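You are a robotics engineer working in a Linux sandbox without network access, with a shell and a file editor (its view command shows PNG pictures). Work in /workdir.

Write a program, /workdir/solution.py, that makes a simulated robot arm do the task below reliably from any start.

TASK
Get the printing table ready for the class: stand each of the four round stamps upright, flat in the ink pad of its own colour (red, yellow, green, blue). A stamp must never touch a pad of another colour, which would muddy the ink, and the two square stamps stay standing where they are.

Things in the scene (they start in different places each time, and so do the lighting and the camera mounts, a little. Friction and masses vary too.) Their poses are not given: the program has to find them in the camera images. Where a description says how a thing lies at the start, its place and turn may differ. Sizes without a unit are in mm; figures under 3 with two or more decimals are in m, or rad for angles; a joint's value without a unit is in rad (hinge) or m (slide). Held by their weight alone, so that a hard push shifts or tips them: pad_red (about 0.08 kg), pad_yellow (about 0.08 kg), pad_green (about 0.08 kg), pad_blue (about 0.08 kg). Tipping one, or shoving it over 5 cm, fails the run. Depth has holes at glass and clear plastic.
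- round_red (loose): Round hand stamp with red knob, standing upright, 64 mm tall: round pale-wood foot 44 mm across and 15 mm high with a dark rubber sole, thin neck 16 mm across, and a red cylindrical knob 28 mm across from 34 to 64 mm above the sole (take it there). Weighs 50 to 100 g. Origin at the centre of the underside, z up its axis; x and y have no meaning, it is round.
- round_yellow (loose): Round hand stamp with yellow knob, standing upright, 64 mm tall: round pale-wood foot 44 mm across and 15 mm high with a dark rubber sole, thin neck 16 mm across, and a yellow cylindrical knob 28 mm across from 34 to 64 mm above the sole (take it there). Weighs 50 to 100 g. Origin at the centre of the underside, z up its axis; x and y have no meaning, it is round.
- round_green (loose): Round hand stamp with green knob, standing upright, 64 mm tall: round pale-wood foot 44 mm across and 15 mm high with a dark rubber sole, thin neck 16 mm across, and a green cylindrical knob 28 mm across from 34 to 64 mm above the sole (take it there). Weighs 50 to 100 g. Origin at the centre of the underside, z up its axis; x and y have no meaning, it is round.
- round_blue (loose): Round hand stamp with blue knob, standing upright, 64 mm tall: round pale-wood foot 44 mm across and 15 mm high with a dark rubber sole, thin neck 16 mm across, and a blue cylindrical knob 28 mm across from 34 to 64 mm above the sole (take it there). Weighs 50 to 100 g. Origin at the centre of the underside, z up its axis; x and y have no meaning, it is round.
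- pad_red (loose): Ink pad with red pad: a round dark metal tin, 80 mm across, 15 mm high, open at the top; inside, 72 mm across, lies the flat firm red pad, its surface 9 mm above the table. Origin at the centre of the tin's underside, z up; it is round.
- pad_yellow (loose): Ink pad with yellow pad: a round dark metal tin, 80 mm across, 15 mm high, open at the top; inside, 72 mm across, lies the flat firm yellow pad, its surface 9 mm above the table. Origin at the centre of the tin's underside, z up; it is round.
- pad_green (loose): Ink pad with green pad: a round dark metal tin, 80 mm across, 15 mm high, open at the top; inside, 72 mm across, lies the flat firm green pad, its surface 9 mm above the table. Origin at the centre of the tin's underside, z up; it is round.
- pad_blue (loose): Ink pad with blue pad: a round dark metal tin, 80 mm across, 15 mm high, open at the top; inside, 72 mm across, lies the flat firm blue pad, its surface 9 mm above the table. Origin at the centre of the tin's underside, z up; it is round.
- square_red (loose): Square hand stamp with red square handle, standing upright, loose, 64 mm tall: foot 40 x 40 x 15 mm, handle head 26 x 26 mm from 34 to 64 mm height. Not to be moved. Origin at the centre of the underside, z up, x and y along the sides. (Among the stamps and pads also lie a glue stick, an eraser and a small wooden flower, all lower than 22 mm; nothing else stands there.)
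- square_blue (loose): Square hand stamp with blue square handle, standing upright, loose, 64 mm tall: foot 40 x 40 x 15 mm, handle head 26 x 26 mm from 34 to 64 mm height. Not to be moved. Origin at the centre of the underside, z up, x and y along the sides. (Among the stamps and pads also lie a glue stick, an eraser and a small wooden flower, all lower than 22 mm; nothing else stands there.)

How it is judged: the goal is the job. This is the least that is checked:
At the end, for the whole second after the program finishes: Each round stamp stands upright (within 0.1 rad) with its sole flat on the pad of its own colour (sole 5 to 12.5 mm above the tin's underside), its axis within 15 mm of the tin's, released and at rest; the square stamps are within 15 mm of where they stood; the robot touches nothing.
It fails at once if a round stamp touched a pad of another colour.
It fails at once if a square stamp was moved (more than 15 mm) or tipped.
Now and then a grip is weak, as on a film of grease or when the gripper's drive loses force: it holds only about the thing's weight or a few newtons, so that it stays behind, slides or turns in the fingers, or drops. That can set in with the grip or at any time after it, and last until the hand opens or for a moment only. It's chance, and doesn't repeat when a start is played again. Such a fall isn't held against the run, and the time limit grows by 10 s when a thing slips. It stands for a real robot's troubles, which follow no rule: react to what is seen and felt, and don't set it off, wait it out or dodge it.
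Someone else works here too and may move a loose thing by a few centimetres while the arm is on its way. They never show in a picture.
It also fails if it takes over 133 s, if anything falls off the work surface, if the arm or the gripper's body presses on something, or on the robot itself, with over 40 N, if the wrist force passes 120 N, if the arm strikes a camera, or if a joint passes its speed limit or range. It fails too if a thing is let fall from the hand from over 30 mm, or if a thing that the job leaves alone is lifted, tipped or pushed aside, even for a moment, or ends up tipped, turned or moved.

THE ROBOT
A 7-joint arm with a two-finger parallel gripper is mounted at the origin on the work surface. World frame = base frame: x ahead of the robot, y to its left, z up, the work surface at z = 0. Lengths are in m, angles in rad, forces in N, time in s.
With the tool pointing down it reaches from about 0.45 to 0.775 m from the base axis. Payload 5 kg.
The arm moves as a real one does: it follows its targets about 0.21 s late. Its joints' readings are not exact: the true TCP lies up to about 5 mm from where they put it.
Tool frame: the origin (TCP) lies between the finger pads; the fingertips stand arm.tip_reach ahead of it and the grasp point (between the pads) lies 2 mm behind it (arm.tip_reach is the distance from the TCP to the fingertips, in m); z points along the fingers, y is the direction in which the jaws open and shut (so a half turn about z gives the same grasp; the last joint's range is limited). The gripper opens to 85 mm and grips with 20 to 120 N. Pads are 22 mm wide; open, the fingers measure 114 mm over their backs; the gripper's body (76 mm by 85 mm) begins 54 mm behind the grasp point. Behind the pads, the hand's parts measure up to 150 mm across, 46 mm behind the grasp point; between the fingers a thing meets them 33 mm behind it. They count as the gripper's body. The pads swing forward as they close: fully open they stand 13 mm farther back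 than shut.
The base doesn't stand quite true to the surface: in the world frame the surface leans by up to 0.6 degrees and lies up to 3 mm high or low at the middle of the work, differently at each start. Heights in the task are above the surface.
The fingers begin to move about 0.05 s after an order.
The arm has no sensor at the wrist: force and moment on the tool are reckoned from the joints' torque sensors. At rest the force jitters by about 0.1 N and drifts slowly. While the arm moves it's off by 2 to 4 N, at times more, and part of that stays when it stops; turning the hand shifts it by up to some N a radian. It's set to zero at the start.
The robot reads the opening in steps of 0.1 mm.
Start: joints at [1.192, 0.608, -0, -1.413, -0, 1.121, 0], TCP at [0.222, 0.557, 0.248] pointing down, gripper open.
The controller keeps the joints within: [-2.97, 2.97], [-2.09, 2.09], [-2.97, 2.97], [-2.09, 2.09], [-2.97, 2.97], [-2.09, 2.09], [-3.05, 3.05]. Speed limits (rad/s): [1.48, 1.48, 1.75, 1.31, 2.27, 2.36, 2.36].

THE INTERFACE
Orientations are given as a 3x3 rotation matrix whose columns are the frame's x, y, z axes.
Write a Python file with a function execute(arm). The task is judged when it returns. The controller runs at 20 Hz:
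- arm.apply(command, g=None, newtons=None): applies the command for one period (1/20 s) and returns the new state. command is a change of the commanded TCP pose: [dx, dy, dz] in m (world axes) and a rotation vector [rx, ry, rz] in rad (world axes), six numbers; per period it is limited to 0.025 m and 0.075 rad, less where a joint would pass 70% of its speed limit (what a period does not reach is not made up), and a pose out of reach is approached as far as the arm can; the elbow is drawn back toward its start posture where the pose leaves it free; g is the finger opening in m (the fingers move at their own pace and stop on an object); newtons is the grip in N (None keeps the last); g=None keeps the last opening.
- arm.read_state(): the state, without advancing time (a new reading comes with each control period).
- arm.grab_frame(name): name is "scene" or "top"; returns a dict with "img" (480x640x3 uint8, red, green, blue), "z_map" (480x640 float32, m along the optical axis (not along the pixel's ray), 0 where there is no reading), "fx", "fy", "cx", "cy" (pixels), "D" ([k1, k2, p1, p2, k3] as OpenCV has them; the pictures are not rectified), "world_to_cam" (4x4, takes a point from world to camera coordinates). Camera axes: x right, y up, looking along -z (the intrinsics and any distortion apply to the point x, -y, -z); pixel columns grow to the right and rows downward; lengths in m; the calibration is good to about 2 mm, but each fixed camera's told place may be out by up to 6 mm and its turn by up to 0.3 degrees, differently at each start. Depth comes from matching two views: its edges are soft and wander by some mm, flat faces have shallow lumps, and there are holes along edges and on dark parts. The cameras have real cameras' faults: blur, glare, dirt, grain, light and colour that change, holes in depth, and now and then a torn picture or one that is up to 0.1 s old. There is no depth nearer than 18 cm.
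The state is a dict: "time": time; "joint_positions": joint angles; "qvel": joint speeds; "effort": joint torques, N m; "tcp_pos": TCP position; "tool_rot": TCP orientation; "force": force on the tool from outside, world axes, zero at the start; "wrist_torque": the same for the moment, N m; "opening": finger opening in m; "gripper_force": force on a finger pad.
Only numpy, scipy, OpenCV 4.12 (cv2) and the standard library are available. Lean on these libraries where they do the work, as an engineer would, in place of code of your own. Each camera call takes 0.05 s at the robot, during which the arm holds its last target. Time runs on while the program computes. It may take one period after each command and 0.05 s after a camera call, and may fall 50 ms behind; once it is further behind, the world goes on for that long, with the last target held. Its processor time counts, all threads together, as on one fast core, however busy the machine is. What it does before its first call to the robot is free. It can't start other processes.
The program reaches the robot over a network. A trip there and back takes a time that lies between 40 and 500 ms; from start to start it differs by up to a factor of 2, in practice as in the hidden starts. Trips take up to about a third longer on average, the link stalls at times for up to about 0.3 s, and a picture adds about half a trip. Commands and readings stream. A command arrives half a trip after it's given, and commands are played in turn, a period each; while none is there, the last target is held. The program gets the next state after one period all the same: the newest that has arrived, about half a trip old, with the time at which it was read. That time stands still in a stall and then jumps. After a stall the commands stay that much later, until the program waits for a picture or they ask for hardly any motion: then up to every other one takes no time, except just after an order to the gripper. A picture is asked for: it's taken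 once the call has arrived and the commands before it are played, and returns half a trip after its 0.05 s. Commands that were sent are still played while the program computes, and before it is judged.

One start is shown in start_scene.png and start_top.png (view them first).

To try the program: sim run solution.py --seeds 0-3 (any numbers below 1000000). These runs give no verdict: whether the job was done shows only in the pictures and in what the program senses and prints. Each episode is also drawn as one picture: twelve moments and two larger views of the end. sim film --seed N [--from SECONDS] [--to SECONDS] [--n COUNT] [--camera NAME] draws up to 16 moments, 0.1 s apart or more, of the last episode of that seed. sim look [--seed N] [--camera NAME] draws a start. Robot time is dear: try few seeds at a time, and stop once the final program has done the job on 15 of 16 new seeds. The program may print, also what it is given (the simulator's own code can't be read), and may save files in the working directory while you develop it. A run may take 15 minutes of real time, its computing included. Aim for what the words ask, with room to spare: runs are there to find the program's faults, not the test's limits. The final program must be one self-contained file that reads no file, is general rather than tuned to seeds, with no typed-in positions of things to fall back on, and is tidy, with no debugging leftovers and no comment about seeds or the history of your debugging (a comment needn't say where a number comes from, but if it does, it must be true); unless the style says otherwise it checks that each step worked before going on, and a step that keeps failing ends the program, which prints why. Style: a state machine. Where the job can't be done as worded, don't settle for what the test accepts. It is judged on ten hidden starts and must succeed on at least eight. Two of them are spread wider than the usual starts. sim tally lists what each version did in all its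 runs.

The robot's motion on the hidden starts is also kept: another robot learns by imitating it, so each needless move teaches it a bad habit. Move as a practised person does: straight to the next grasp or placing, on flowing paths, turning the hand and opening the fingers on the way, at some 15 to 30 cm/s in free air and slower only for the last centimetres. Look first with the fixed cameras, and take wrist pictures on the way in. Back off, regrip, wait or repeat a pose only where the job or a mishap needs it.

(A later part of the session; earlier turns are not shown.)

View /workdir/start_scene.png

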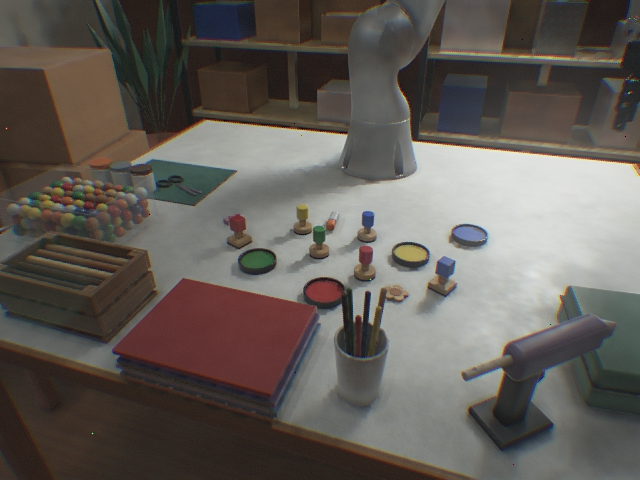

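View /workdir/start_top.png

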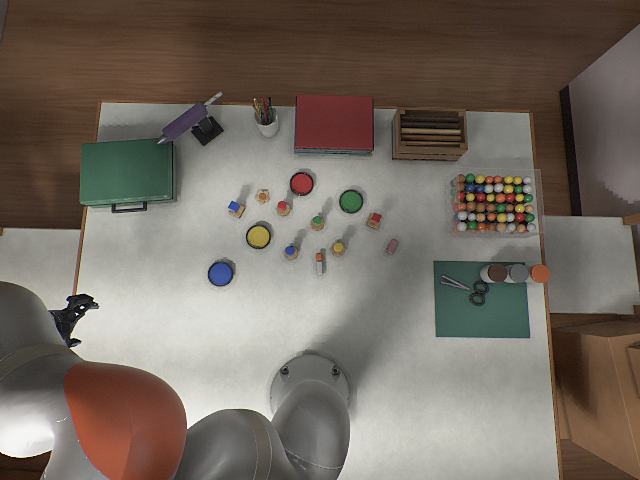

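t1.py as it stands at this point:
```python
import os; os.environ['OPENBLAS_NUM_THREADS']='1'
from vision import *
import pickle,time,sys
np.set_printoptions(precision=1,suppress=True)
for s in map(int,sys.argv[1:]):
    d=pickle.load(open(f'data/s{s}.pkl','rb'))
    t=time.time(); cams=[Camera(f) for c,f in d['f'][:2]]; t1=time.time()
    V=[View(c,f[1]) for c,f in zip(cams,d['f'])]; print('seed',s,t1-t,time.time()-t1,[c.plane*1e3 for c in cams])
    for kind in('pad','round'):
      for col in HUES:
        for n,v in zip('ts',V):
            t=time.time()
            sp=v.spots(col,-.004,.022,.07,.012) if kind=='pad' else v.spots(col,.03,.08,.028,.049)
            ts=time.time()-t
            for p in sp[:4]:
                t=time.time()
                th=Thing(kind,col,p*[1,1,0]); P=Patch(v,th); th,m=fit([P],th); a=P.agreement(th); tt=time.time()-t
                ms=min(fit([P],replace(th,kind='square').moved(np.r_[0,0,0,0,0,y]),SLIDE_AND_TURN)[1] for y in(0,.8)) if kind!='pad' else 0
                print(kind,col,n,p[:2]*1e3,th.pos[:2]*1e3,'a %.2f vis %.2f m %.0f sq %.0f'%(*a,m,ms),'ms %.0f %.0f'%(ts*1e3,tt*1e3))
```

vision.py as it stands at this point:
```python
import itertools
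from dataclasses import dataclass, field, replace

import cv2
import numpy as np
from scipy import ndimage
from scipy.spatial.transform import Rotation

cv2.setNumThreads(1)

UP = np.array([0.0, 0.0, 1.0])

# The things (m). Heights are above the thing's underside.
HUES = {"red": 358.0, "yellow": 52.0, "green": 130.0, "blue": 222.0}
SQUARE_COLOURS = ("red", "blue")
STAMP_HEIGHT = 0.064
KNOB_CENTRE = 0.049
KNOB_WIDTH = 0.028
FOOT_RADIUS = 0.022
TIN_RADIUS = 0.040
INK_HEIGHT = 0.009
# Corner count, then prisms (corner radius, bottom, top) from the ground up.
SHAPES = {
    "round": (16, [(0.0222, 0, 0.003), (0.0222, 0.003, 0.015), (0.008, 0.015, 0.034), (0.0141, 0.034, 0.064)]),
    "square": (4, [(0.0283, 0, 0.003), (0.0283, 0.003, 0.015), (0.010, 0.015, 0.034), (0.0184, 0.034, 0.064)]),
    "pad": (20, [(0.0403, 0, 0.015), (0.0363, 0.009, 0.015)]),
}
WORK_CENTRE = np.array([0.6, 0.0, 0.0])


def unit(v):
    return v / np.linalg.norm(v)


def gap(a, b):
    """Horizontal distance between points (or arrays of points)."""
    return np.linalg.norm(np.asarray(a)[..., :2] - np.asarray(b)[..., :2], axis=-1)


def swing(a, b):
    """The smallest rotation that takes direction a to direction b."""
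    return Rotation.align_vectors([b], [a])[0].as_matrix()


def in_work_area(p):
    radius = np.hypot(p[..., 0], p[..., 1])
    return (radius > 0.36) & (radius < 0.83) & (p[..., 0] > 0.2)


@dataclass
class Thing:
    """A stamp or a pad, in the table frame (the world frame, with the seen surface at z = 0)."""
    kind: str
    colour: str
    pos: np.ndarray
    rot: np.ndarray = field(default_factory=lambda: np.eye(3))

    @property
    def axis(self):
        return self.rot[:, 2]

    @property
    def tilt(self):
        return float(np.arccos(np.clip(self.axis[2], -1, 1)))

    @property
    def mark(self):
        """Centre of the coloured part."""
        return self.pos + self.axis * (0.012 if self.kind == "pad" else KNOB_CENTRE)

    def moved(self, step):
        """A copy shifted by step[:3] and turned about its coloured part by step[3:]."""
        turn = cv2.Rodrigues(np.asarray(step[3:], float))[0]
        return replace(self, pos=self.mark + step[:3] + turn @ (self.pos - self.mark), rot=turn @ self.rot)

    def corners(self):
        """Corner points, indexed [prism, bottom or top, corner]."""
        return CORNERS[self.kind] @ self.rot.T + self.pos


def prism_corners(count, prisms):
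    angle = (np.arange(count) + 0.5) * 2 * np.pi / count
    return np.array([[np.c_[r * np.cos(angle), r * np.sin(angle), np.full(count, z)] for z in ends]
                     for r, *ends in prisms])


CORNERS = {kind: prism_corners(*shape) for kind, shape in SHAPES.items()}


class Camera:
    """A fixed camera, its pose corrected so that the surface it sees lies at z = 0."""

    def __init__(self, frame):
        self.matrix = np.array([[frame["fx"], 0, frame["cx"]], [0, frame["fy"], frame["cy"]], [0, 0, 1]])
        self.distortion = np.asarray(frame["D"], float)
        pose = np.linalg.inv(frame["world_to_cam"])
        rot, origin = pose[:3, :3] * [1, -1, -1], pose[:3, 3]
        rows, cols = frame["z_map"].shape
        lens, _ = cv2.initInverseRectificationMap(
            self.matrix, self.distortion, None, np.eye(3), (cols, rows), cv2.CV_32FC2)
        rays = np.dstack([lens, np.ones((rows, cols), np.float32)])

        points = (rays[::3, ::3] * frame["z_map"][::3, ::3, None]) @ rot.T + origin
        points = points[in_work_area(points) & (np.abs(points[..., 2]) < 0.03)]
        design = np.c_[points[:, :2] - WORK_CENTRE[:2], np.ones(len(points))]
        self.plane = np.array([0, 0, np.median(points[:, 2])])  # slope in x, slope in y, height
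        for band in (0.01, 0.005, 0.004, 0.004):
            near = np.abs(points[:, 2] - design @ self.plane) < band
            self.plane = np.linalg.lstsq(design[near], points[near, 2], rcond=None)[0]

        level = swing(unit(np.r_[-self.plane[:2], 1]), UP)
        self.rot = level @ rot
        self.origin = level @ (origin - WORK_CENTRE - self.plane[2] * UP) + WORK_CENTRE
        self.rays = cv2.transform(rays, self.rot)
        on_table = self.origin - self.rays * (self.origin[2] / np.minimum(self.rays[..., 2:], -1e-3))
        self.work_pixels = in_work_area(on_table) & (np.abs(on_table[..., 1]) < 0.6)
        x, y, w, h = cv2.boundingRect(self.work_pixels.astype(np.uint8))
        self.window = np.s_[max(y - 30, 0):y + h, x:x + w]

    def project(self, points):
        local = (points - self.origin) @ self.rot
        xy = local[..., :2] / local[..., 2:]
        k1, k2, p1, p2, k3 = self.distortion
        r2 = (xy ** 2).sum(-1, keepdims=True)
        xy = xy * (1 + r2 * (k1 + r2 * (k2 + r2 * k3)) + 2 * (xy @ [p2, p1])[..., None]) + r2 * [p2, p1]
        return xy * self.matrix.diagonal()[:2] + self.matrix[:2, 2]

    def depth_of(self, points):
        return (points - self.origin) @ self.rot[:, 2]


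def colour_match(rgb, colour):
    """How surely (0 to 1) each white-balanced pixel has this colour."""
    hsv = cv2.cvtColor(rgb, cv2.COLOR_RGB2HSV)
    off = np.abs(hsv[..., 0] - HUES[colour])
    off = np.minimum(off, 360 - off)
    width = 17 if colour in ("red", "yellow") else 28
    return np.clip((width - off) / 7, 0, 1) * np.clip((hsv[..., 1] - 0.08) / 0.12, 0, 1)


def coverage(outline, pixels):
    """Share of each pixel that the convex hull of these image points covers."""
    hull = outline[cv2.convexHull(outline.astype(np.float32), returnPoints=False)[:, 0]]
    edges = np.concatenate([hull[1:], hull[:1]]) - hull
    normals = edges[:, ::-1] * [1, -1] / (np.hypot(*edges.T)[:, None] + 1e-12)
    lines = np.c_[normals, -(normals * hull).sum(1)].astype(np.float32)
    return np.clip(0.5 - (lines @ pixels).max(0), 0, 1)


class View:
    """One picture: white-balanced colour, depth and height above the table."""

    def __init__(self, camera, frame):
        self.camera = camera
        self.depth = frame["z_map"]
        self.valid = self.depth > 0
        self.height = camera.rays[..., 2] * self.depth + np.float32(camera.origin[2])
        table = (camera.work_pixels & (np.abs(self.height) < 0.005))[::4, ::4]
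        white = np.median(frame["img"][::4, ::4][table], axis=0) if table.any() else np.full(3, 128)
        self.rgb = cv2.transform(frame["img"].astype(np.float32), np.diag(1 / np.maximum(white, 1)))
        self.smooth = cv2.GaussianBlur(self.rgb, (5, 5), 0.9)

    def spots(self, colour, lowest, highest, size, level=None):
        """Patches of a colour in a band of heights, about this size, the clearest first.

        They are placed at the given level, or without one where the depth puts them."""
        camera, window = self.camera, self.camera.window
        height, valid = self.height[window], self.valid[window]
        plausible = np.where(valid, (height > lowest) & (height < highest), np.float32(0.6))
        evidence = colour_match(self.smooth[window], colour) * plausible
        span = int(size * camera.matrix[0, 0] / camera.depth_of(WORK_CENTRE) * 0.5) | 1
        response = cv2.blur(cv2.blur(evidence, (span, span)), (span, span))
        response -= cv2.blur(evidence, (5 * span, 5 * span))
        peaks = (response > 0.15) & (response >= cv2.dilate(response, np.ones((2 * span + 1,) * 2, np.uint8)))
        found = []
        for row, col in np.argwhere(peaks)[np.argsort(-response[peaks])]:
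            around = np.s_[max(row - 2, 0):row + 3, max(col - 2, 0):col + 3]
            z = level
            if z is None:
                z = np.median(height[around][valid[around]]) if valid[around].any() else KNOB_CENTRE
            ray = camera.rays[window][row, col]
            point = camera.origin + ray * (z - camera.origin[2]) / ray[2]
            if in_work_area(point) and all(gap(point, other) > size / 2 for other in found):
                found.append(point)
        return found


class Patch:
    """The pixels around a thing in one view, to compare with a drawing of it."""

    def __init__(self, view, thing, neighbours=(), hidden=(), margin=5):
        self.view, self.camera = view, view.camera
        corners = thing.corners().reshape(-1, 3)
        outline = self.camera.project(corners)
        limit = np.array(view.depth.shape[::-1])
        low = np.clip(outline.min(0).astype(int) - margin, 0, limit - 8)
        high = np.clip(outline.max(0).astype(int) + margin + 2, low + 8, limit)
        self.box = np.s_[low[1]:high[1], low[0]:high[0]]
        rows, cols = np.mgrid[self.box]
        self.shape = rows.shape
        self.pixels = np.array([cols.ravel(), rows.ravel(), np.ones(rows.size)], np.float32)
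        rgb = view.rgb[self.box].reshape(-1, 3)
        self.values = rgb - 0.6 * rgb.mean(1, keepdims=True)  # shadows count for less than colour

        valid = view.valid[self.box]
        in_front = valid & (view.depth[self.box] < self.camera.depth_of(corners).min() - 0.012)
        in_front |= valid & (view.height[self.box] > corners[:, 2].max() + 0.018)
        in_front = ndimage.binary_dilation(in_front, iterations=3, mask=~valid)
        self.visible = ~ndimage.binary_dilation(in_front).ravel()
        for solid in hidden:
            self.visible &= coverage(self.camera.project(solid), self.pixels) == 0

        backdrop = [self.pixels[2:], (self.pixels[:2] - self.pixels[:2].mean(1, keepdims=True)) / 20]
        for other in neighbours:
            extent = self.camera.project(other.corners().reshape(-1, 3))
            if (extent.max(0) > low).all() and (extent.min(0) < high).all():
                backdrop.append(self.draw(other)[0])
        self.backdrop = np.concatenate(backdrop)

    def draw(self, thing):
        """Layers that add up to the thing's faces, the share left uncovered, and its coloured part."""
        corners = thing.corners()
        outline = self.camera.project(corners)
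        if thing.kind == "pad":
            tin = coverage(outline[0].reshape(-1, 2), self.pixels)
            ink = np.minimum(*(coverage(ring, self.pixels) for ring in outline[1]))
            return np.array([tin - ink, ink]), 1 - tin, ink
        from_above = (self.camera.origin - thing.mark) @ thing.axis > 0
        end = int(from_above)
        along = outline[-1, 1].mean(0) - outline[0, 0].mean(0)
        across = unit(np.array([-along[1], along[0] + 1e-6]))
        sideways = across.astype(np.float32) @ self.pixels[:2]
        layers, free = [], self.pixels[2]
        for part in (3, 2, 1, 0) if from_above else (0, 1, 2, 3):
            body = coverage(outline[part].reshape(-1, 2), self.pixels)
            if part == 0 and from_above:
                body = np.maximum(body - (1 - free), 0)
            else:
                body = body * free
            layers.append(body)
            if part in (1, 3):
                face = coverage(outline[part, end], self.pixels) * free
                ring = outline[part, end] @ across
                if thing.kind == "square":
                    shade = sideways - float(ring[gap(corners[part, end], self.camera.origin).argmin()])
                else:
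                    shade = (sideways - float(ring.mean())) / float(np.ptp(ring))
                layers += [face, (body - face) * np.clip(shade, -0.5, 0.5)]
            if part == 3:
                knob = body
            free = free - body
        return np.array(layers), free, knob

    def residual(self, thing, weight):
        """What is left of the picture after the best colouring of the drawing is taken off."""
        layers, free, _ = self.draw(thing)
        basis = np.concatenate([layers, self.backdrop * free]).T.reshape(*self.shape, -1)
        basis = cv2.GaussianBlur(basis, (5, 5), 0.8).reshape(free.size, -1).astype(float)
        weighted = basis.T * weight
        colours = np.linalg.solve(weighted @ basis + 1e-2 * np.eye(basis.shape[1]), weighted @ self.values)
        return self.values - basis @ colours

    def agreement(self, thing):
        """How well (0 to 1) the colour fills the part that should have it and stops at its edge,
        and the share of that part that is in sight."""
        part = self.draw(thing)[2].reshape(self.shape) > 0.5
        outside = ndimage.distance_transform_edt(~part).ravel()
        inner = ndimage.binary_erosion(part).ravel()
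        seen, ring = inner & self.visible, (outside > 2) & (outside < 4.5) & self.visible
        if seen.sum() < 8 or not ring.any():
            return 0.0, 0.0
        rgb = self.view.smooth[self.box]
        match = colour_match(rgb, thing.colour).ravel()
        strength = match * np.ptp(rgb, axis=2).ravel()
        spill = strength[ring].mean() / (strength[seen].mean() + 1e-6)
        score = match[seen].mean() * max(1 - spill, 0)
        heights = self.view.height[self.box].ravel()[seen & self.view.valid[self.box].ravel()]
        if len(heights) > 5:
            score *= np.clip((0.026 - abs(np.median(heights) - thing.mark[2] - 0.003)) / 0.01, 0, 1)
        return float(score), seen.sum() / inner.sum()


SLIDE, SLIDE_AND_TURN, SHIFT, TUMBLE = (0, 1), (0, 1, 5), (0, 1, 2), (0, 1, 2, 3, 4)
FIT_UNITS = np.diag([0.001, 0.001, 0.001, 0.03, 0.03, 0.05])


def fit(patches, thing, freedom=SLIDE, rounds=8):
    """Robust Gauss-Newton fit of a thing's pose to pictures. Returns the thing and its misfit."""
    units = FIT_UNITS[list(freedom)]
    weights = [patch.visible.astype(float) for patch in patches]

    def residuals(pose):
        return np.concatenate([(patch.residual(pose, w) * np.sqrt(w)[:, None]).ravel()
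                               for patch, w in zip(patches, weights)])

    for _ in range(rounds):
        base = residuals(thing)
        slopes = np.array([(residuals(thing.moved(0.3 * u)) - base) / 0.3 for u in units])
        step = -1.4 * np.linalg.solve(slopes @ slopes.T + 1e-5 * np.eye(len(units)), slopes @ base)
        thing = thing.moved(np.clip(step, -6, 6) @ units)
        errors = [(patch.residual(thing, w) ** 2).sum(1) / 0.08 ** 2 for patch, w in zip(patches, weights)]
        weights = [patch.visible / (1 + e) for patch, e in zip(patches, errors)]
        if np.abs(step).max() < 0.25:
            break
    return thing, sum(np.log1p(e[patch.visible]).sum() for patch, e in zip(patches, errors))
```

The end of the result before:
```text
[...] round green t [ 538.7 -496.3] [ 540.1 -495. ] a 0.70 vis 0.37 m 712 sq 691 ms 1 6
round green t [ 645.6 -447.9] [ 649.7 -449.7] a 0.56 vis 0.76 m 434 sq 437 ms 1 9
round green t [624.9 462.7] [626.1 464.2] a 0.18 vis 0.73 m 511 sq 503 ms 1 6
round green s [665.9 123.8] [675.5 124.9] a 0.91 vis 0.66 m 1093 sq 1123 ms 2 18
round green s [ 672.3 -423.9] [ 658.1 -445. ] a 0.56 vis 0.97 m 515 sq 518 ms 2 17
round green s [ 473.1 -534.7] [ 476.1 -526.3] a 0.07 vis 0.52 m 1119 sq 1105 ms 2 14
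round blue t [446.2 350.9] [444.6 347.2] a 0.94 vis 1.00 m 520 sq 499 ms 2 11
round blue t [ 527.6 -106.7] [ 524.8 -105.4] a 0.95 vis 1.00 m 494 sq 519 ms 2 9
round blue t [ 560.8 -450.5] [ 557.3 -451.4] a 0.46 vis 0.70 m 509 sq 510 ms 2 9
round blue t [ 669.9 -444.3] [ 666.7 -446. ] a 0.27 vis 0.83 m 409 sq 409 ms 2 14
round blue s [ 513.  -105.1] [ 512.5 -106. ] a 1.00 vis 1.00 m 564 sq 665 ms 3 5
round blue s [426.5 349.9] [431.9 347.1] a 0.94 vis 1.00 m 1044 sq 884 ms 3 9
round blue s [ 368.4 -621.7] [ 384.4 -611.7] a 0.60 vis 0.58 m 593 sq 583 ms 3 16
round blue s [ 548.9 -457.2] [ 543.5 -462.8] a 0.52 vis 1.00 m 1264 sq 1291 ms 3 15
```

```bash
cd /workdir; cat > table.py <<'E'
from vision import *
#BODY


class Trouble(Exception):
    """Something that the present step cannot put right."""


def sighting(patches, thing):
    """Agreement of a thing with all views that show it, and the best share of it in sight."""
    scores, shares = np.array([patch.agreement(thing) for patch in patches]).T
    return float(scores @ shares / (shares.sum() + 1e-6)), float(shares.max())


def tall_clutter(view):
    """Points on whatever stands around the work and is too wide to be a stamp."""
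    cell = 0.01
    tall = view.valid & (view.height > 0.03) & (view.height < 0.2)
    points = view.camera.origin + view.camera.rays[tall] * view.depth[tall, None]
    points = points[(np.abs(points[:, :2]) < 1).all(1) & (points[:, 0] > 0.2)]
    heights = np.zeros((int(2 / cell),) * 2)
    np.maximum.at(heights, tuple(((points[:, :2] + 1) / cell).astype(int).T), points[:, 2])
    labels, _ = ndimage.label(heights > 0, np.ones((3, 3)))
    wide = (np.bincount(labels.ravel())[labels] * cell ** 2 > 0.0055) & (labels > 0)
    return np.c_[(np.argwhere(wide) + 0.5) * cell - 1, heights[wide]]


class Table:
    """What stands where."""

    def __init__(self, frames):
        self.cameras = {name: Camera(frame) for name, frame in frames.items()}
        views = [View(self.cameras[name], frames[name]) for name in ("top", "scene")]
        self.clutter = tall_clutter(views[0])
        self.pads = {colour: self.discover(views, "pad", colour, 1)[0] for colour in HUES}
        self.align_cameras(views)
        standing = [stamp for colour in HUES
                    for stamp in self.discover(views, "round", colour, 1 + (colour in SQUARE_COLOURS))]
        self.stamps = {stamp.colour: stamp for stamp in standing}
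        self.squares = {}
        self.certainty = min([self.tell_apart(views, colour, standing) for colour in SQUARE_COLOURS])

    def candidates(self, view, kind, colour):
        """Upright things of this kind and colour that the view may show."""
        if kind == "pad":
            spots = view.spots(colour, -0.004, 0.022, 0.07, 0.012)
        else:
            spots = view.spots(colour, 0.03, 0.085, KNOB_WIDTH, KNOB_CENTRE)
        return [Thing(kind, colour, spot * [1, 1, 0]) for spot in spots
                if not (gap(self.clutter, spot) < 0.02).any()]

    def discover(self, views, kind, colour, count):
        """The best matches for a thing, each placed midway between where the views have it."""
        tried, rated = [], []
        for view in views:
            for guess in self.candidates(view, kind, colour)[:count + 2]:
                if any(gap(guess.pos, pos) < 0.03 for pos in tried):
                    continue
                if sum(score > 0.8 for score, _ in rated) >= count:
                    break
                tried.append(guess.pos)
                patches = [Patch(v, guess, margin=7) for v in views]
                fits = [fit([patch], guess)[0] for patch in patches]
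                scores, shares = np.array([p.agreement(f) for p, f in zip(patches, fits)]).T
                weights = (scores * shares) ** 2 + 1e-6
                pos = np.average([f.pos for f in fits], axis=0, weights=weights)
                if all(gap(pos, other.pos) > 0.03 for _, other in rated):
                    rated.append((scores @ shares / max(shares.sum(), 1), replace(guess, pos=pos)))
        rated.sort(key=lambda entry: -entry[0])
        LOG.append((kind,colour,count,[round(s,2) for s,_ in rated])) #DBG
        if len(rated) < count or rated[count - 1][0] < 0.35:
            raise Trouble(f"cannot find {'the ' + colour + ' pad' if kind == 'pad' else 'a ' + colour + ' stamp'}")
        return [thing for _, thing in rated[:count]]

    def align_cameras(self, views):
        """Shift both cameras until they agree on where the pads are."""
        top, scene = ([fit([Patch(view, pad)], pad)[0].pos for pad in self.pads.values()] for view in views)
        offset = np.median(np.subtract(top, scene), axis=0)
        self.offset=offset #DBG
        if np.linalg.norm(offset) > 0.03:
            raise Trouble("the two cameras disagree about the pads")
        views[0].camera.origin -= offset / 2
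        views[1].camera.origin += offset / 2

    def tell_apart(self, views, colour, standing):
        """Decide which of two stamps of a colour is the square one. Returns by how clear a margin."""
        trials = []
        for stamp in (s for s in standing if s.colour == colour):
            others = [t for t in standing + list(self.pads.values()) if t is not stamp]
            patches = [Patch(view, stamp, others) for view in views]
            turned = [replace(stamp, kind="square").moved(np.r_[0, 0, 0, 0, 0, yaw]) for yaw in np.radians([0, 30, 60])]
            as_square = min((fit(patches, t, SLIDE_AND_TURN, 3) for t in turned), key=lambda r: r[1])[0]
            as_round = fit(patches, stamp)[0]
            squareness = [np.log((fit([p], as_round, SLIDE, 3)[1] + 20) / (fit([p], as_square, SLIDE_AND_TURN, 3)[1] + 20))
                          for p in patches]
            LOG.append(('sq',colour,np.round(squareness,2))) #DBG
            trials.append((sum(squareness), as_round, as_square))
        rounder, squarer = sorted(trials, key=lambda trial: trial[0])
        self.stamps[colour], self.squares[colour] = rounder[1], squarer[2]
        return squarer[0] - rounder[0]

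    def things(self):
        return [*self.pads.values(), *self.squares.values(), *self.stamps.values()]
LOG=[] #DBG
E
sed -i 's/(hsv\[..., 1\] - 0.08) \/ 0.12/(hsv[..., 1] - 0.06) \/ 0.1/' vision.py
cat > t2.py <<'E'
import os; os.environ['OPENBLAS_NUM_THREADS']='1'
from table import *
import pickle,time,sys
np.set_printoptions(precision=2,suppress=True)
offs=[];tiles=[];pos=[]
for s in range(36):
    d=pickle.load(open(f'data/s{s}.pkl','rb')); fr=dict(d['f'][:2]); LOG.clear()
    t=time.time()
    try: T=Table(fr)
    except Trouble as e: print(s,e,LOG); continue
    print(s,'%.2fs'%(time.time()-t),'cert %.2f'%T.certainty,[(l[0],l[1],np.array(l[3])) for l in LOG if l[0]!='sq' and (l[3][l[2]-1]<.7 or len(l[3])>l[2] and l[3][l[2]]>.3)],*[l[2] for l in LOG if l[0]=='sq'])
    offs.append(np.r_[T.offset[:2],T.cameras['top'].plane,T.cameras['scene'].plane]*1e3); pos+=[t.pos for t in T.things()]
    row=[]
    for th in (T.stamps['red'],T.stamps['blue'],T.squares['red'],T.squares['blue']):
        u=T.cameras['scene'].project(th.pos+UP*.03); row.append(cv2.resize(cv2.getRectSubPix(fr['scene']['img'],(36,50),tuple(u))[...,::-1],None,fx=3,fy=3))
    tiles.append(np.hstack(row+[np.zeros((150,10,3),np.uint8)]))
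print(np.mean(offs,0),np.std(offs,0),np.abs(offs).max(0),sep='\n'); print(np.corrcoef(np.array(offs).T))
pos=np.array(pos); print(pos.min(0),pos.max(0),np.hypot(pos[:,0],pos[:,1]).min(),np.hypot(pos[:,0],pos[:,1]).max())
cv2.imwrite('v0.png',np.vstack([np.hstack(tiles[i:i+4]) for i in range(0,len(tiles)-3,4)]))
E
python3 t2.py
```

View /workdir/v0.png

```text
0 0.60s cert 0.57 [] [0.2  0.16] [-0.11 -0.1 ] [0.25 0.03] [-0.05 -0.27]
1 0.64s cert 0.62 [] [0.13 0.3 ] [-0.09 -0.1 ] [0.16 0.34] [-0.04 -0.11]
2 0.57s cert 0.55 [] [0.08 0.2 ] [-0.06 -0.21] [0.06 0.16] [-0.09 -0.28]
3 0.60s cert 0.28 [] [0.08 0.01] [-0.05 -0.14] [-0.08 -0.2 ] [0.18 0.06]
4 0.68s cert 0.57 [('round', 'green', array([0.78, 0.32, 0.04]))] [0.19 0.24] [-0.1  -0.07] [0.19 0.05] [-0.1  -0.23]
5 0.63s cert 0.32 [] [0.09 0.25] [-0.06 -0.07] [0.18 0.05] [-0.12  0.03]
6 0.62s cert 0.39 [] [0.1  0.07] [-0.1  -0.12] [0.09 0.19] [-0.08 -0.18]
7 0.53s cert 0.50 [] [-0.05 -0.16] [0.24 0.2 ] [0.15 0.07] [-0.09 -0.2 ]
8 0.56s cert 0.53 [] [0.17 0.22] [-0.14 -0.23] [0.23 0.17] [-0.15  0.02]
9 0.60s cert 0.38 [] [0.01 0.15] [-0.09 -0.14] [-0.05 -0.25] [0.06 0.16]
10 0.56s cert 0.51 [] [0.18 0.2 ] [-0.06 -0.07] [0.22 0.26] [-0.11 -0.22]
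11 0.57s cert 0.59 [] [0.07 0.21] [-0.16 -0.15] [0.11 0.43] [-0.11 -0.19]
12 0.57s cert 0.54 [] [-0.12 -0.2 ] [0.12 0.1 ] [0.07 0.31] [-0.13 -0.06]
13 0.64s cert 0.51 [] [0.07 0.17] [-0.09 -0.18] [0.09 0.3 ] [-0.06 -0.14]
14 0.57s cert 0.61 [] [-0.15 -0.16] [0.22 0.12] [0.12 0.25] [-0.05 -0.18]
15 0.57s cert 0.55 [] [0.13 0.31] [-0.13  0.01] [0.15 0.37] [-0.11 -0.08]
16 0.71s cert 0.43 [('round', 'green', array([0.74, 0.31, 0.01]))] [0.06 0.14] [-0.12 -0.2 ] [0.12 0.12] [-0.11 -0.08]
17 0.67s cert 0.59 [] [0.2  0.25] [-0.07 -0.08] [0.12 0.18] [-0.17 -0.12]
18 0.60s cert 0.59 [] [0.13 0.25] [-0.13 -0.08] [-0.13 -0.21] [0.16 0.15]
19 0.65s cert 0.64 [('round', 'green', array([0.66, 0.28, 0.02]))] [0.1  0.28] [-0.07 -0.21] [0.21 0.18] [-0.12 -0.13]
20 0.64s cert 0.60 [] [0.06 0.28] [-0.08 -0.18] [-0.11 -0.28] [0.17 0.09]
21 0.75s cert 0.52 [('round', 'red', array([0.92, 0.55, 0.08, 0.  ]))] [0.14 0.21] [-0.08 -0.08] [ 0.   -0.13] [0.29 0.21]
22 0.62s cert 0.46 [('round', 'red', array([0.98, 0.61, 0.  ]))] [0.2 0.1] [-0.05 -0.12] [0.23 0.16] [-0.15 -0.  ]
23 0.60s cert 0.63 [] [0.19 0.25] [-0.11 -0.08] [-0.16 -0.22] [0.15 0.2 ]
24 0.62s cert 0.49 [] [0.2  0.15] [-0.06 -0.2 ] [0.15 0.19] [-0.01 -0.14]
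25 0.60s cert 0.36 [] [0.1  0.16] [-0.09 -0.01] [-0.06 -0.19] [0.15 0.26]
26 0.64s cert 0.63 [] [-0.07 -0.11] [0.16 0.29] [-0.13 -0.38] [0.16 0.09]
27 0.56s cert 0.40 [] [0.2  0.09] [-0.07 -0.03] [-0.11 -0.24] [0.25 0.13]
28 0.60s cert 0.57 [] [0.29 0.09] [-0.09 -0.17] [0.18 0.12] [-0.28  0.01]
29 0.55s cert 0.63 [] [0.2  0.21] [-0.05 -0.17] [-0.09 -0.17] [0.22 0.15]
30 0.66s cert 0.27 [] [-0.04 -0.03] [0.06 0.14] [0.08 0.33] [-0.12 -0.05]
31 0.59s cert 0.29 [] [0.03 0.18] [-0.05 -0.08] [0.09 0.04] [-0.06 -0.09]
32 0.67s cert 0.49 [] [-0.05 -0.06] [0.35 0.03] [0.16 0.35] [-0.13 -0.16]
33 0.49s cert 0.64 [] [0.26 0.2 ] [-0.   -0.19] [-0.05 -0.26] [0.26 0.07]
34 0.55s cert 0.46 [] [0.1  0.08] [-0.13 -0.15] [0.25 0.26] [-0.19 -0.05]
35 0.59s cert 0.55 [] [0.32 0.39] [-0.1  -0.04] [0.12 0.05] [-0.15 -0.23]
[-2.26 -0.63 -1.3  -0.14  1.   -0.37  0.18 -0.27]
[5.92 4.56 5.85 5.61 4.12 6.01 5.43 3.77]
[12.22 10.75 11.27 11.49  9.66 10.93 11.69  8.78]
[[ 1.    0.05  0.29  0.12  0.32  0.15  0.21  0.04]
 [ 0.05  1.   -0.02  0.37  0.17 -0.    0.07  0.1 ]
 [ 0.29 -0.02  1.    0.15  0.36  0.9   0.11 -0.05]
 [ 0.12  0.37  0.15  1.    0.2   0.11  0.81  0.12]
 [ 0.32  0.17  0.36  0.2   1.    0.34  0.2   0.24]
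 [ 0.15 -0.    0.9   0.11  0.34  1.    0.02 -0.14]
 [ 0.21  0.07  0.11  0.81  0.2   0.02  1.    0.09]
 [ 0.04  0.1  -0.05  0.12  0.24 -0.14  0.09  1.  ]]
[ 0.33 -0.43  0.  ] [0.73 0.39 0.  ] 0.3671122310904784 0.7450653903497299
```

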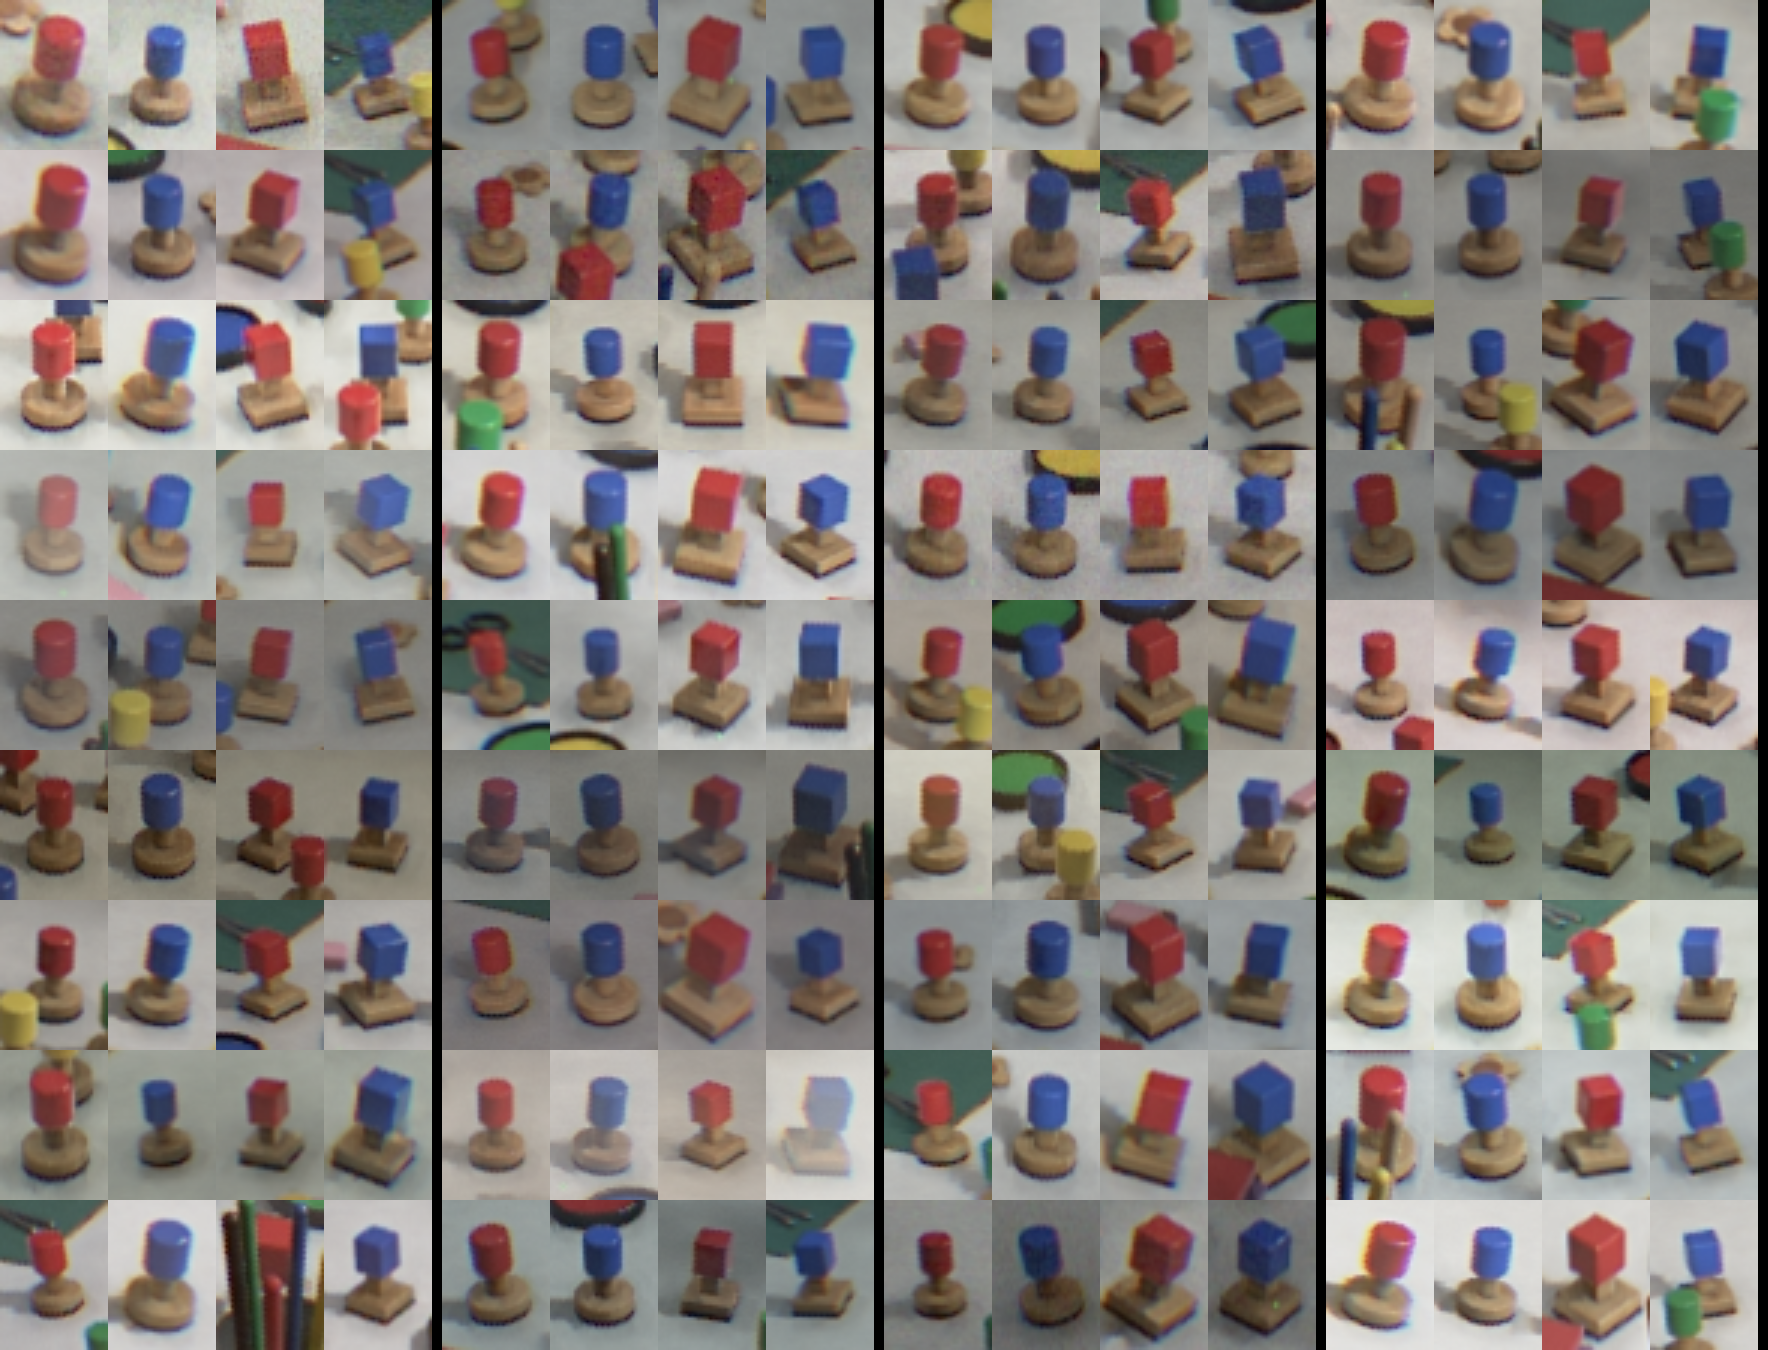

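```bash
cd /workdir; sed -i 's/(radius > 0.36) \& (radius < 0.83) \& (p\[..., 0\] > 0.2)/(radius > 0.28) \& (radius < 0.83) \& (p[..., 0] > 0.2)/; s/width = 17 if colour in ("red", "yellow") else 28/width = HUE_WIDTHS[colour]/; s/^HUES = .*/HUES = {"red": 355.0, "yellow": 54.0, "green": 128.0, "blue": 224.0}\nHUE_WIDTHS = {"red": 22.0, "yellow": 19.0, "green": 32.0, "blue": 30.0}/' vision.py
cat >> t2.py <<'E'
r=np.hypot(pos[:,0],pos[:,1]).reshape(-1,10); print(r.min(0),r.max(0))
P=pos.reshape(-1,10,3); D=gap(P[:,:,None],P[:,None])+np.eye(10); print(D[:,:4,:4].min(),D[:,:4,4:].min(),D[:,4:,4:].min())
E
python3 t2.py | tail -3
cat > mk.sh <<'E'
#!/bin/bash
# mk.sh out parts...
o=$1; shift; cat vision.py > $o; for p in "$@"; do sed '1,/^#BODY/d' $p >> $o; done
E
cat > p2.py <<'E'
#
#BODY
def execute(arm):
    np.set_printoptions(precision=1,suppress=True,linewidth=200)
    T=Table({n:arm.grab_frame(n) for n in('top','scene')})
    s=arm.read_state(); cmd=s['tcp_pos'].copy()
    st=min(T.stamps.values(),key=lambda t:gap(t.pos,cmd)); pl=(T.cameras['top'].plane+T.cameras['scene'].plane)/2
    def go(p,n,g=None,rz=0,pr=False,lin=False):
        nonlocal cmd
        u=np.linspace(0,1,n+1); u=u if lin else u*u*(3-2*u); d=p-cmd
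        for k in np.diff(u):
            s=arm.apply(np.r_[d*k,0,0,rz*k],g,40); cmd=cmd+d*k
            if pr: print('%.2f'%s['time'],cmd*1e3,s['tcp_pos']*1e3,s['force'],'%.1f %.1f'%(s['opening']*1e3,s['gripper_force']))
    z=lambda p: pl@[p[0]-.6,p[1],.4]
    p=st.pos+UP*z(st.pos)
    go(p+UP*.11,60,.06,-.8); print('down'); go(p+UP*.05,12,pr=True); go(cmd,8,pr=True); print('close'); go(cmd,14,0,pr=True)
    v=View(T.cameras['scene'],arm.grab_frame('scene')); print(st.pos*1e3,fit([Patch(v,st)],st)[0].pos*1e3, arm.read_state()['time'])
    cv2.imwrite('v1.png',cv2.resize(np.clip(v.rgb[100:340,200:520,::-1]*180,0,255),None,fx=4,fy=4))
    go(p+UP*.09,10,pr=True); go(p+UP*.054,10,pr=True); go(p+UP*.047,14,pr=True,lin=True); go(cmd,10,pr=True); print('open'); go(cmd,10,.06,pr=True); go(p+UP*.11,15)
E
chmod +x mk.sh; ./mk.sh probe2.py table.py p2.py; sim run probe2.py --seeds 1
```

View /workdir/v1.png

```text
[ 0.33 -0.43  0.  ] [0.73 0.39 0.  ] 0.36711467255610697 0.7450914082927453
[0.43 0.43 0.43 0.43 0.37 0.41 0.44 0.43 0.43 0.44] [0.71 0.71 0.7  0.68 0.75 0.71 0.71 0.72 0.71 0.69]
0.10949732296718498 0.09005049603030799 0.07184196526621983
seed 1: ran (10.92 s, 0.63 s of it while the program computed)
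  peaks (forces smoothed over 0.04 s; joint_speed as a share of its limit): {'wrist_N': 82.91, 'joint_speed': 0.2}
  printed:
    [ WARN:0@6.824] global loadsave.cpp:1063 imwrite_ Unsupported depth image for selected encoder is fallbacked to CV_8U.
    down
    4.08 [539.2 308.9 108.3] [527.7 318.1 114.5] [-3.2  1.1 -1.7] 60.0 0.0
    4.14 [539.2 308.9 105. ] [530.8 315.5 113.1] [-2.9  0.5 -1. ] 60.0 0.0
    4.18 [539.2 308.9 100.1] [532.7 314.  112.3] [-2.8 -0.  -0.6] 60.0 0.0
    4.24 [539.2 308.9  93.9] [534.8 312.3 111.4] [-3.  -0.2 -1. ] 60.0 0.0
    4.29 [539.2 308.9  86.9] [536.2 311.3 110.7] [-3.6  0.4 -0.1] 60.0 0.0
    4.34 [539.2 308.9  79.5] [537.2 310.5 109.7] [-4.3  0.5 -0.1] 60.0 0.0
    4.39 [539.2 308.9  72. ] [537.9 310.  108. ] [-4.5  0.3 -0.2] 60.0 0.0
    4.44 [539.2 308.9  65. ] [538.4 309.7 105.4] [-4.  -0.4 -0.1] 60.0 0.0
    4.48 [539.2 308.9  58.8] [538.7 309.5 102.5] [-3.7 -0.9  0. ] 60.0 0.0
    4.53 [539.2 308.9  53.9] [538.9 309.3  98.9] [-3.5 -0.5 -0.5] 60.0 0.0
    4.57 [539.2 308.9  50.6] [539.  309.2  94.6] [-2.9  0.  -0.3] 60.0 0.0
    4.64 [539.2 308.9  49.5] [539.2 309.1  85.8] [-3.6 -0.8  1. ] 60.0 0.0
    4.69 [539.2 308.9  49.5] [539.3 309.1  79.5] [-3.7  0.   0.1] 60.0 0.0
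    4.74 [539.2 308.9  49.5] [539.3 309.   73.4] [-3.1  0.6 -0.4] 60.0 0.0
    4.78 [539.2 308.9  49.5] [539.3 309.   69.4] [-3.2  0.7  0.6] 60.0 0.0
    4.80 [539.2 308.9  49.5] [539.3 309.   66.7] [-2.5  0.7 -0. ] 60.0 0.0
    4.88 [539.2 308.9  49.5] [539.2 308.9  59.2] [-2.7 -0.6  0.6] 60.0 0.0
    4.92 [539.2 308.9  49.5] [539.2 308.9  56.6] [-3.4 -0.7 -0.2] 60.0 0.0
    4.99 [539.2 308.9  49.5] [539.1 308.9  53.7] [-3.1 -1.2  0.1] 60.0 0.0
    5.03 [539.2 308.9  49.5] [539.1 308.9  52.5] [-2.9 -0.9  0.5] 60.0 0.0
    close
    5.08 [539.2 308.9  49.5] [539.1 308.9  51.5] [-3.3 -0.5  0.4] 60.0 0.0
    5.14 [539.2 308.9  49.5] [539.1 308.9  50.7] [-2.7 -0.2  1.1] 60.0 0.0
    5.17 [539.2 308.9  49.5] [539.2 308.9  50.4] [-3.  -0.1  1.3] 60.0 0.0
    5.24 [539.2 308.9  49.5] [539.2 308.9  50. ] [-3.   0.2  1.3] 60.0 0.0
    5.28 [539.2 308.9  49.5] [539.2 308.9  49.9] [-2.9  0.3  1.1] 56.5 0.0
    5.33 [539.2 308.9  49.5] [539.2 308.9  49.7] [-3.   0.4  1.2] 49.3 0.0
    5.38 [539.2 308.9  49.5] [539.2 308.9  49.6] [-3.   0.3  1.4] 41.9 0.0
    5.43 [539.2 308.9  49.5] [539.2 308.9  49.6] [-3.   0.1  1.5] 34.3 0.0
    5.49 [539.2 308.9  49.5] [539.2 308.9  49.6] [-2.5  1.   8.1] 27.0 39.3
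    5.54 [539.2 308.9  49.5] [539.3 308.9  49.7] [-3.3 -0.3  7. ] 27.0 39.0
    5.59 [539.2 308.9  49.5] [539.3 308.9  49.7] [-3.6 -0.5  7.4] 27.0 39.0
    5.63 [539.2 308.9  49.5] [539.3 308.9  49.7] [-3.6 -0.5  7.6] 27.0 39.0
    5.69 [539.2 308.9  49.5] [539.3 308.9  49.7] [-3.7 -0.6  7.7] 27.0 39.0
    5.74 [539.2 308.9  49.5] [539.3 308.9  49.7] [-3.7 -0.6  7.9] 27.0 39.0
    [539.2 308.9   0. ] [536.6 308.7   0. ] 6.0083
    6.06 [539.2 308.9  50.6] [539.3 308.9  49.7] [-3.8 -0.8  8. ] 27.0 39.0
    6.11 [539.2 308.9  53.6] [539.3 308.9  49.7] [-3.8 -0.7  8.1] 27.0 39.0
    6.16 [539.2 308.9  58.1] [539.3 308.9  49.7] [-3.7 -0.8  8.1] 27.0 39.0
    6.21 [539.2 308.9  63.5] [539.3 308.9  49.7] [-3.5 -0.5  6.3] 27.0 39.0
    6.25 [539.2 308.9  69.5] [539.2 308.9  49.8] [-3.   0.4  1. ] 26.9 39.3
    6.30 [539.2 308.9  75.4] [539.1 308.9  50.2] [-3.6  0.4 -0.2] 26.9 39.3
    6.36 [539.2 308.9  80.8] [539.1 308.8  51.7] [-3.8  0.2 -0.7] 26.9 39.3
    6.41 [539.2 308.9  85.3] [539.1 308.8  54. ] [-4.   0.2 -0.5] 26.9 39.3
    6.46 [539.2 308.9  88.3] [539.1 308.8  57.2] [-3.4  0.3 -1.2] 26.9 39.3
    6.50 [539.2 308.9  89.5] [539.1 308.9  60.5] [-2.4 -0.5 -1.2] 26.9 39.3
    6.52 [539.2 308.9  88.5] [539.1 308.9  62. ] [-2.5 -0.4 -1. ] 26.9 39.3
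    6.61 [539.2 308.9  85.7] [539.2 308.9  70.5] [-2.3  0.2 -1.1] 26.9 39.3
    6.65 [539.2 308.9  81.7] [539.2 309.   74.3] [-2.1  0.9  0.1] 26.9 39.3
    6.71 [539.2 308.9  76.8] [539.3 309.   79. ] [-3.6  0.5  0.7] 26.9 39.3
    6.76 [539.2 308.9  71.5] [539.3 309.   82. ] [-3.2 -0.5  0.7] 26.9 39.3
    6.80 [539.2 308.9  66.1] [539.3 309.   83.5] [-2.6  0.1  0.5] 26.9 39.3
    6.86 [539.2 308.9  61.2] [539.3 309.   84.1] [-2.6  0.7  0.5] 26.9 39.3
    6.90 [539.2 308.9  57.2] [539.3 309.   83.3] [-2.6  0.5  0.2] 26.9 39.3
    6.94 [539.2 308.9  54.5] [539.3 309.   81.8] [-2.1  0.7  0.7] 26.9 39.3
    6.99 [539.2 308.9  53.5] [539.3 309.   79. ] [-1.5  0.4  0.9] 26.9 39.3
    7.03 [539.2 308.9  53. ] [539.3 308.9  76.6] [-1.7 -0.2  0.5] 26.9 39.3
    7.09 [539.2 308.9  52.5] [539.3 308.9  71.4] [-2.8 -0.6 -0.5] 26.9 39.3
    7.15 [539.2 308.9  52. ] [539.2 308.9  66.8] [-3.3 -0.4 -0.7] 26.9 39.3
    7.18 [539.2 308.9  51.5] [539.2 308.9  64.3] [-3.9 -0.3 -1.5] 26.9 39.3
    7.23 [539.2 308.9  51. ] [539.2 308.9  61.1] [-3.4 -0.7 -1. ] 26.9 39.3
    7.31 [539.2 308.9  50.5] [539.1 308.9  57.6] [-4.2 -0.5 -0.6] 26.9 39.3
    7.36 [539.2 308.9  50. ] [539.1 308.9  55.9] [-4.1 -0.9 -0.2] 26.9 39.3
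    7.41 [539.2 308.9  49.5] [539.1 308.9  54.6] [-4.  -0.9  0. ] 26.9 39.3
    7.46 [539.2 308.9  49. ] [539.1 308.9  53.6] [-4.5 -0.6 -0.4] 26.9 39.3
    7.50 [539.2 308.9  48.5] [539.1 308.9  52.8] [-4.6 -0.3 -0.2] 26.9 39.3
    7.54 [539.2 308.9  48. ] [539.1 308.9  52.2] [-4.6 -0.3 -0.2] 26.9 39.3
    7.60 [539.2 308.9  47.5] [539.1 308.9  51.4] [-4.3 -0.2 -0.1] 26.9 39.3
    7.66 [539.2 308.9  47. ] [539.1 308.9  50.7] [-4.  -0.6 -0.2] 26.9 39.3
    7.70 [539.2 308.9  46.5] [539.1 308.9  50.3] [-3.7 -0.4 -0.1] 26.9 39.3
    7.75 [539.2 308.9  46.5] [539.1 308.9  49.7] [-4.2 -2.3  9.7] 26.9 40.6
    7.81 [539.2 308.9  46.5] [539.3 308.9  49.5] [-7.5 -3.3 26.3] 26.9 41.8
    7.84 [539.2 308.9  46.5] [539.4 309.   49.4] [-9.4 -4.2 34.9] 26.9 42.6
    7.91 [539.2 308.9  46.5] [539.7 309.1  49.3] [-12.6  -6.2  51.5] 26.9 44.2
    7.94 [539.2 308.9  46.5] [539.8 309.2  49.2] [-13.7  -7.   58.5] 27.0 44.8
    7.99 [539.2 308.9  46.5] [539.9 309.3  49.1] [-14.8  -7.9  66.4] 27.0 45.6
    8.06 [539.2 308.9  46.5] [540.  309.3  49.1] [-16.3  -8.6  73.1] 27.0 46.2
    8.11 [539.2 308.9  46.5] [540.1 309.4  49.1] [-16.8  -9.   76.4] 27.0 46.6
    8.15 [539.2 308.9  46.5] [540.1 309.4  49. ] [-17.1  -9.   78.4] 27.0 46.7
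    8.21 [539.2 308.9  46.5] [540.2 309.4  49. ] [-17.4  -9.2  80.1] 27.0 46.9
    open
    8.25 [539.2 308.9  46.5] [540.2 309.4  49. ] [-17.7  -9.3  81. ] 27.0 47.0
    8.31 [539.2 308.9  46.5] [540.2 309.4  49. ] [-17.8  -9.5  81.8] 27.0 47.1
    8.36 [539.2 308.9  46.5] [540.2 309.4  49. ] [-17.9  -9.7  82.4] 27.0 47.1
    8.41 [539.2 308.9  46.5] [540.2 309.4  49. ] [-18.1  -9.7  82.7] 27.0 47.2
    8.44 [539.2 308.9  46.5] [540.3 309.5  48.6] [-5.6 -2.1 -1.4] 29.4 0.0
    8.49 [539.2 308.9  46.5] [539.5 309.1  47.1] [-3.5 -0.9  0.9] 36.5 0.0
    8.52 [539.2 308.9  46.5] [539.3 309.   46.8] [-3.6 -0.6  1.1] 40.2 0.0
    8.58 [539.2 308.9  46.5] [539.2 308.9  46.5] [-3.4 -0.6  1.5] 50.1 0.0
    8.62 [539.2 308.9  46.5] [539.2 308.9  46.5] [-3.4 -0.5  1.5] 55.2 0.0
    8.70 [539.2 308.9  46.5] [539.2 308.9  46.5] [-3.4 -0.5  1.6] 60.0 0.0
seed 1 drawn, picture: /workdir/pics/film_37_1.png
1 run
```

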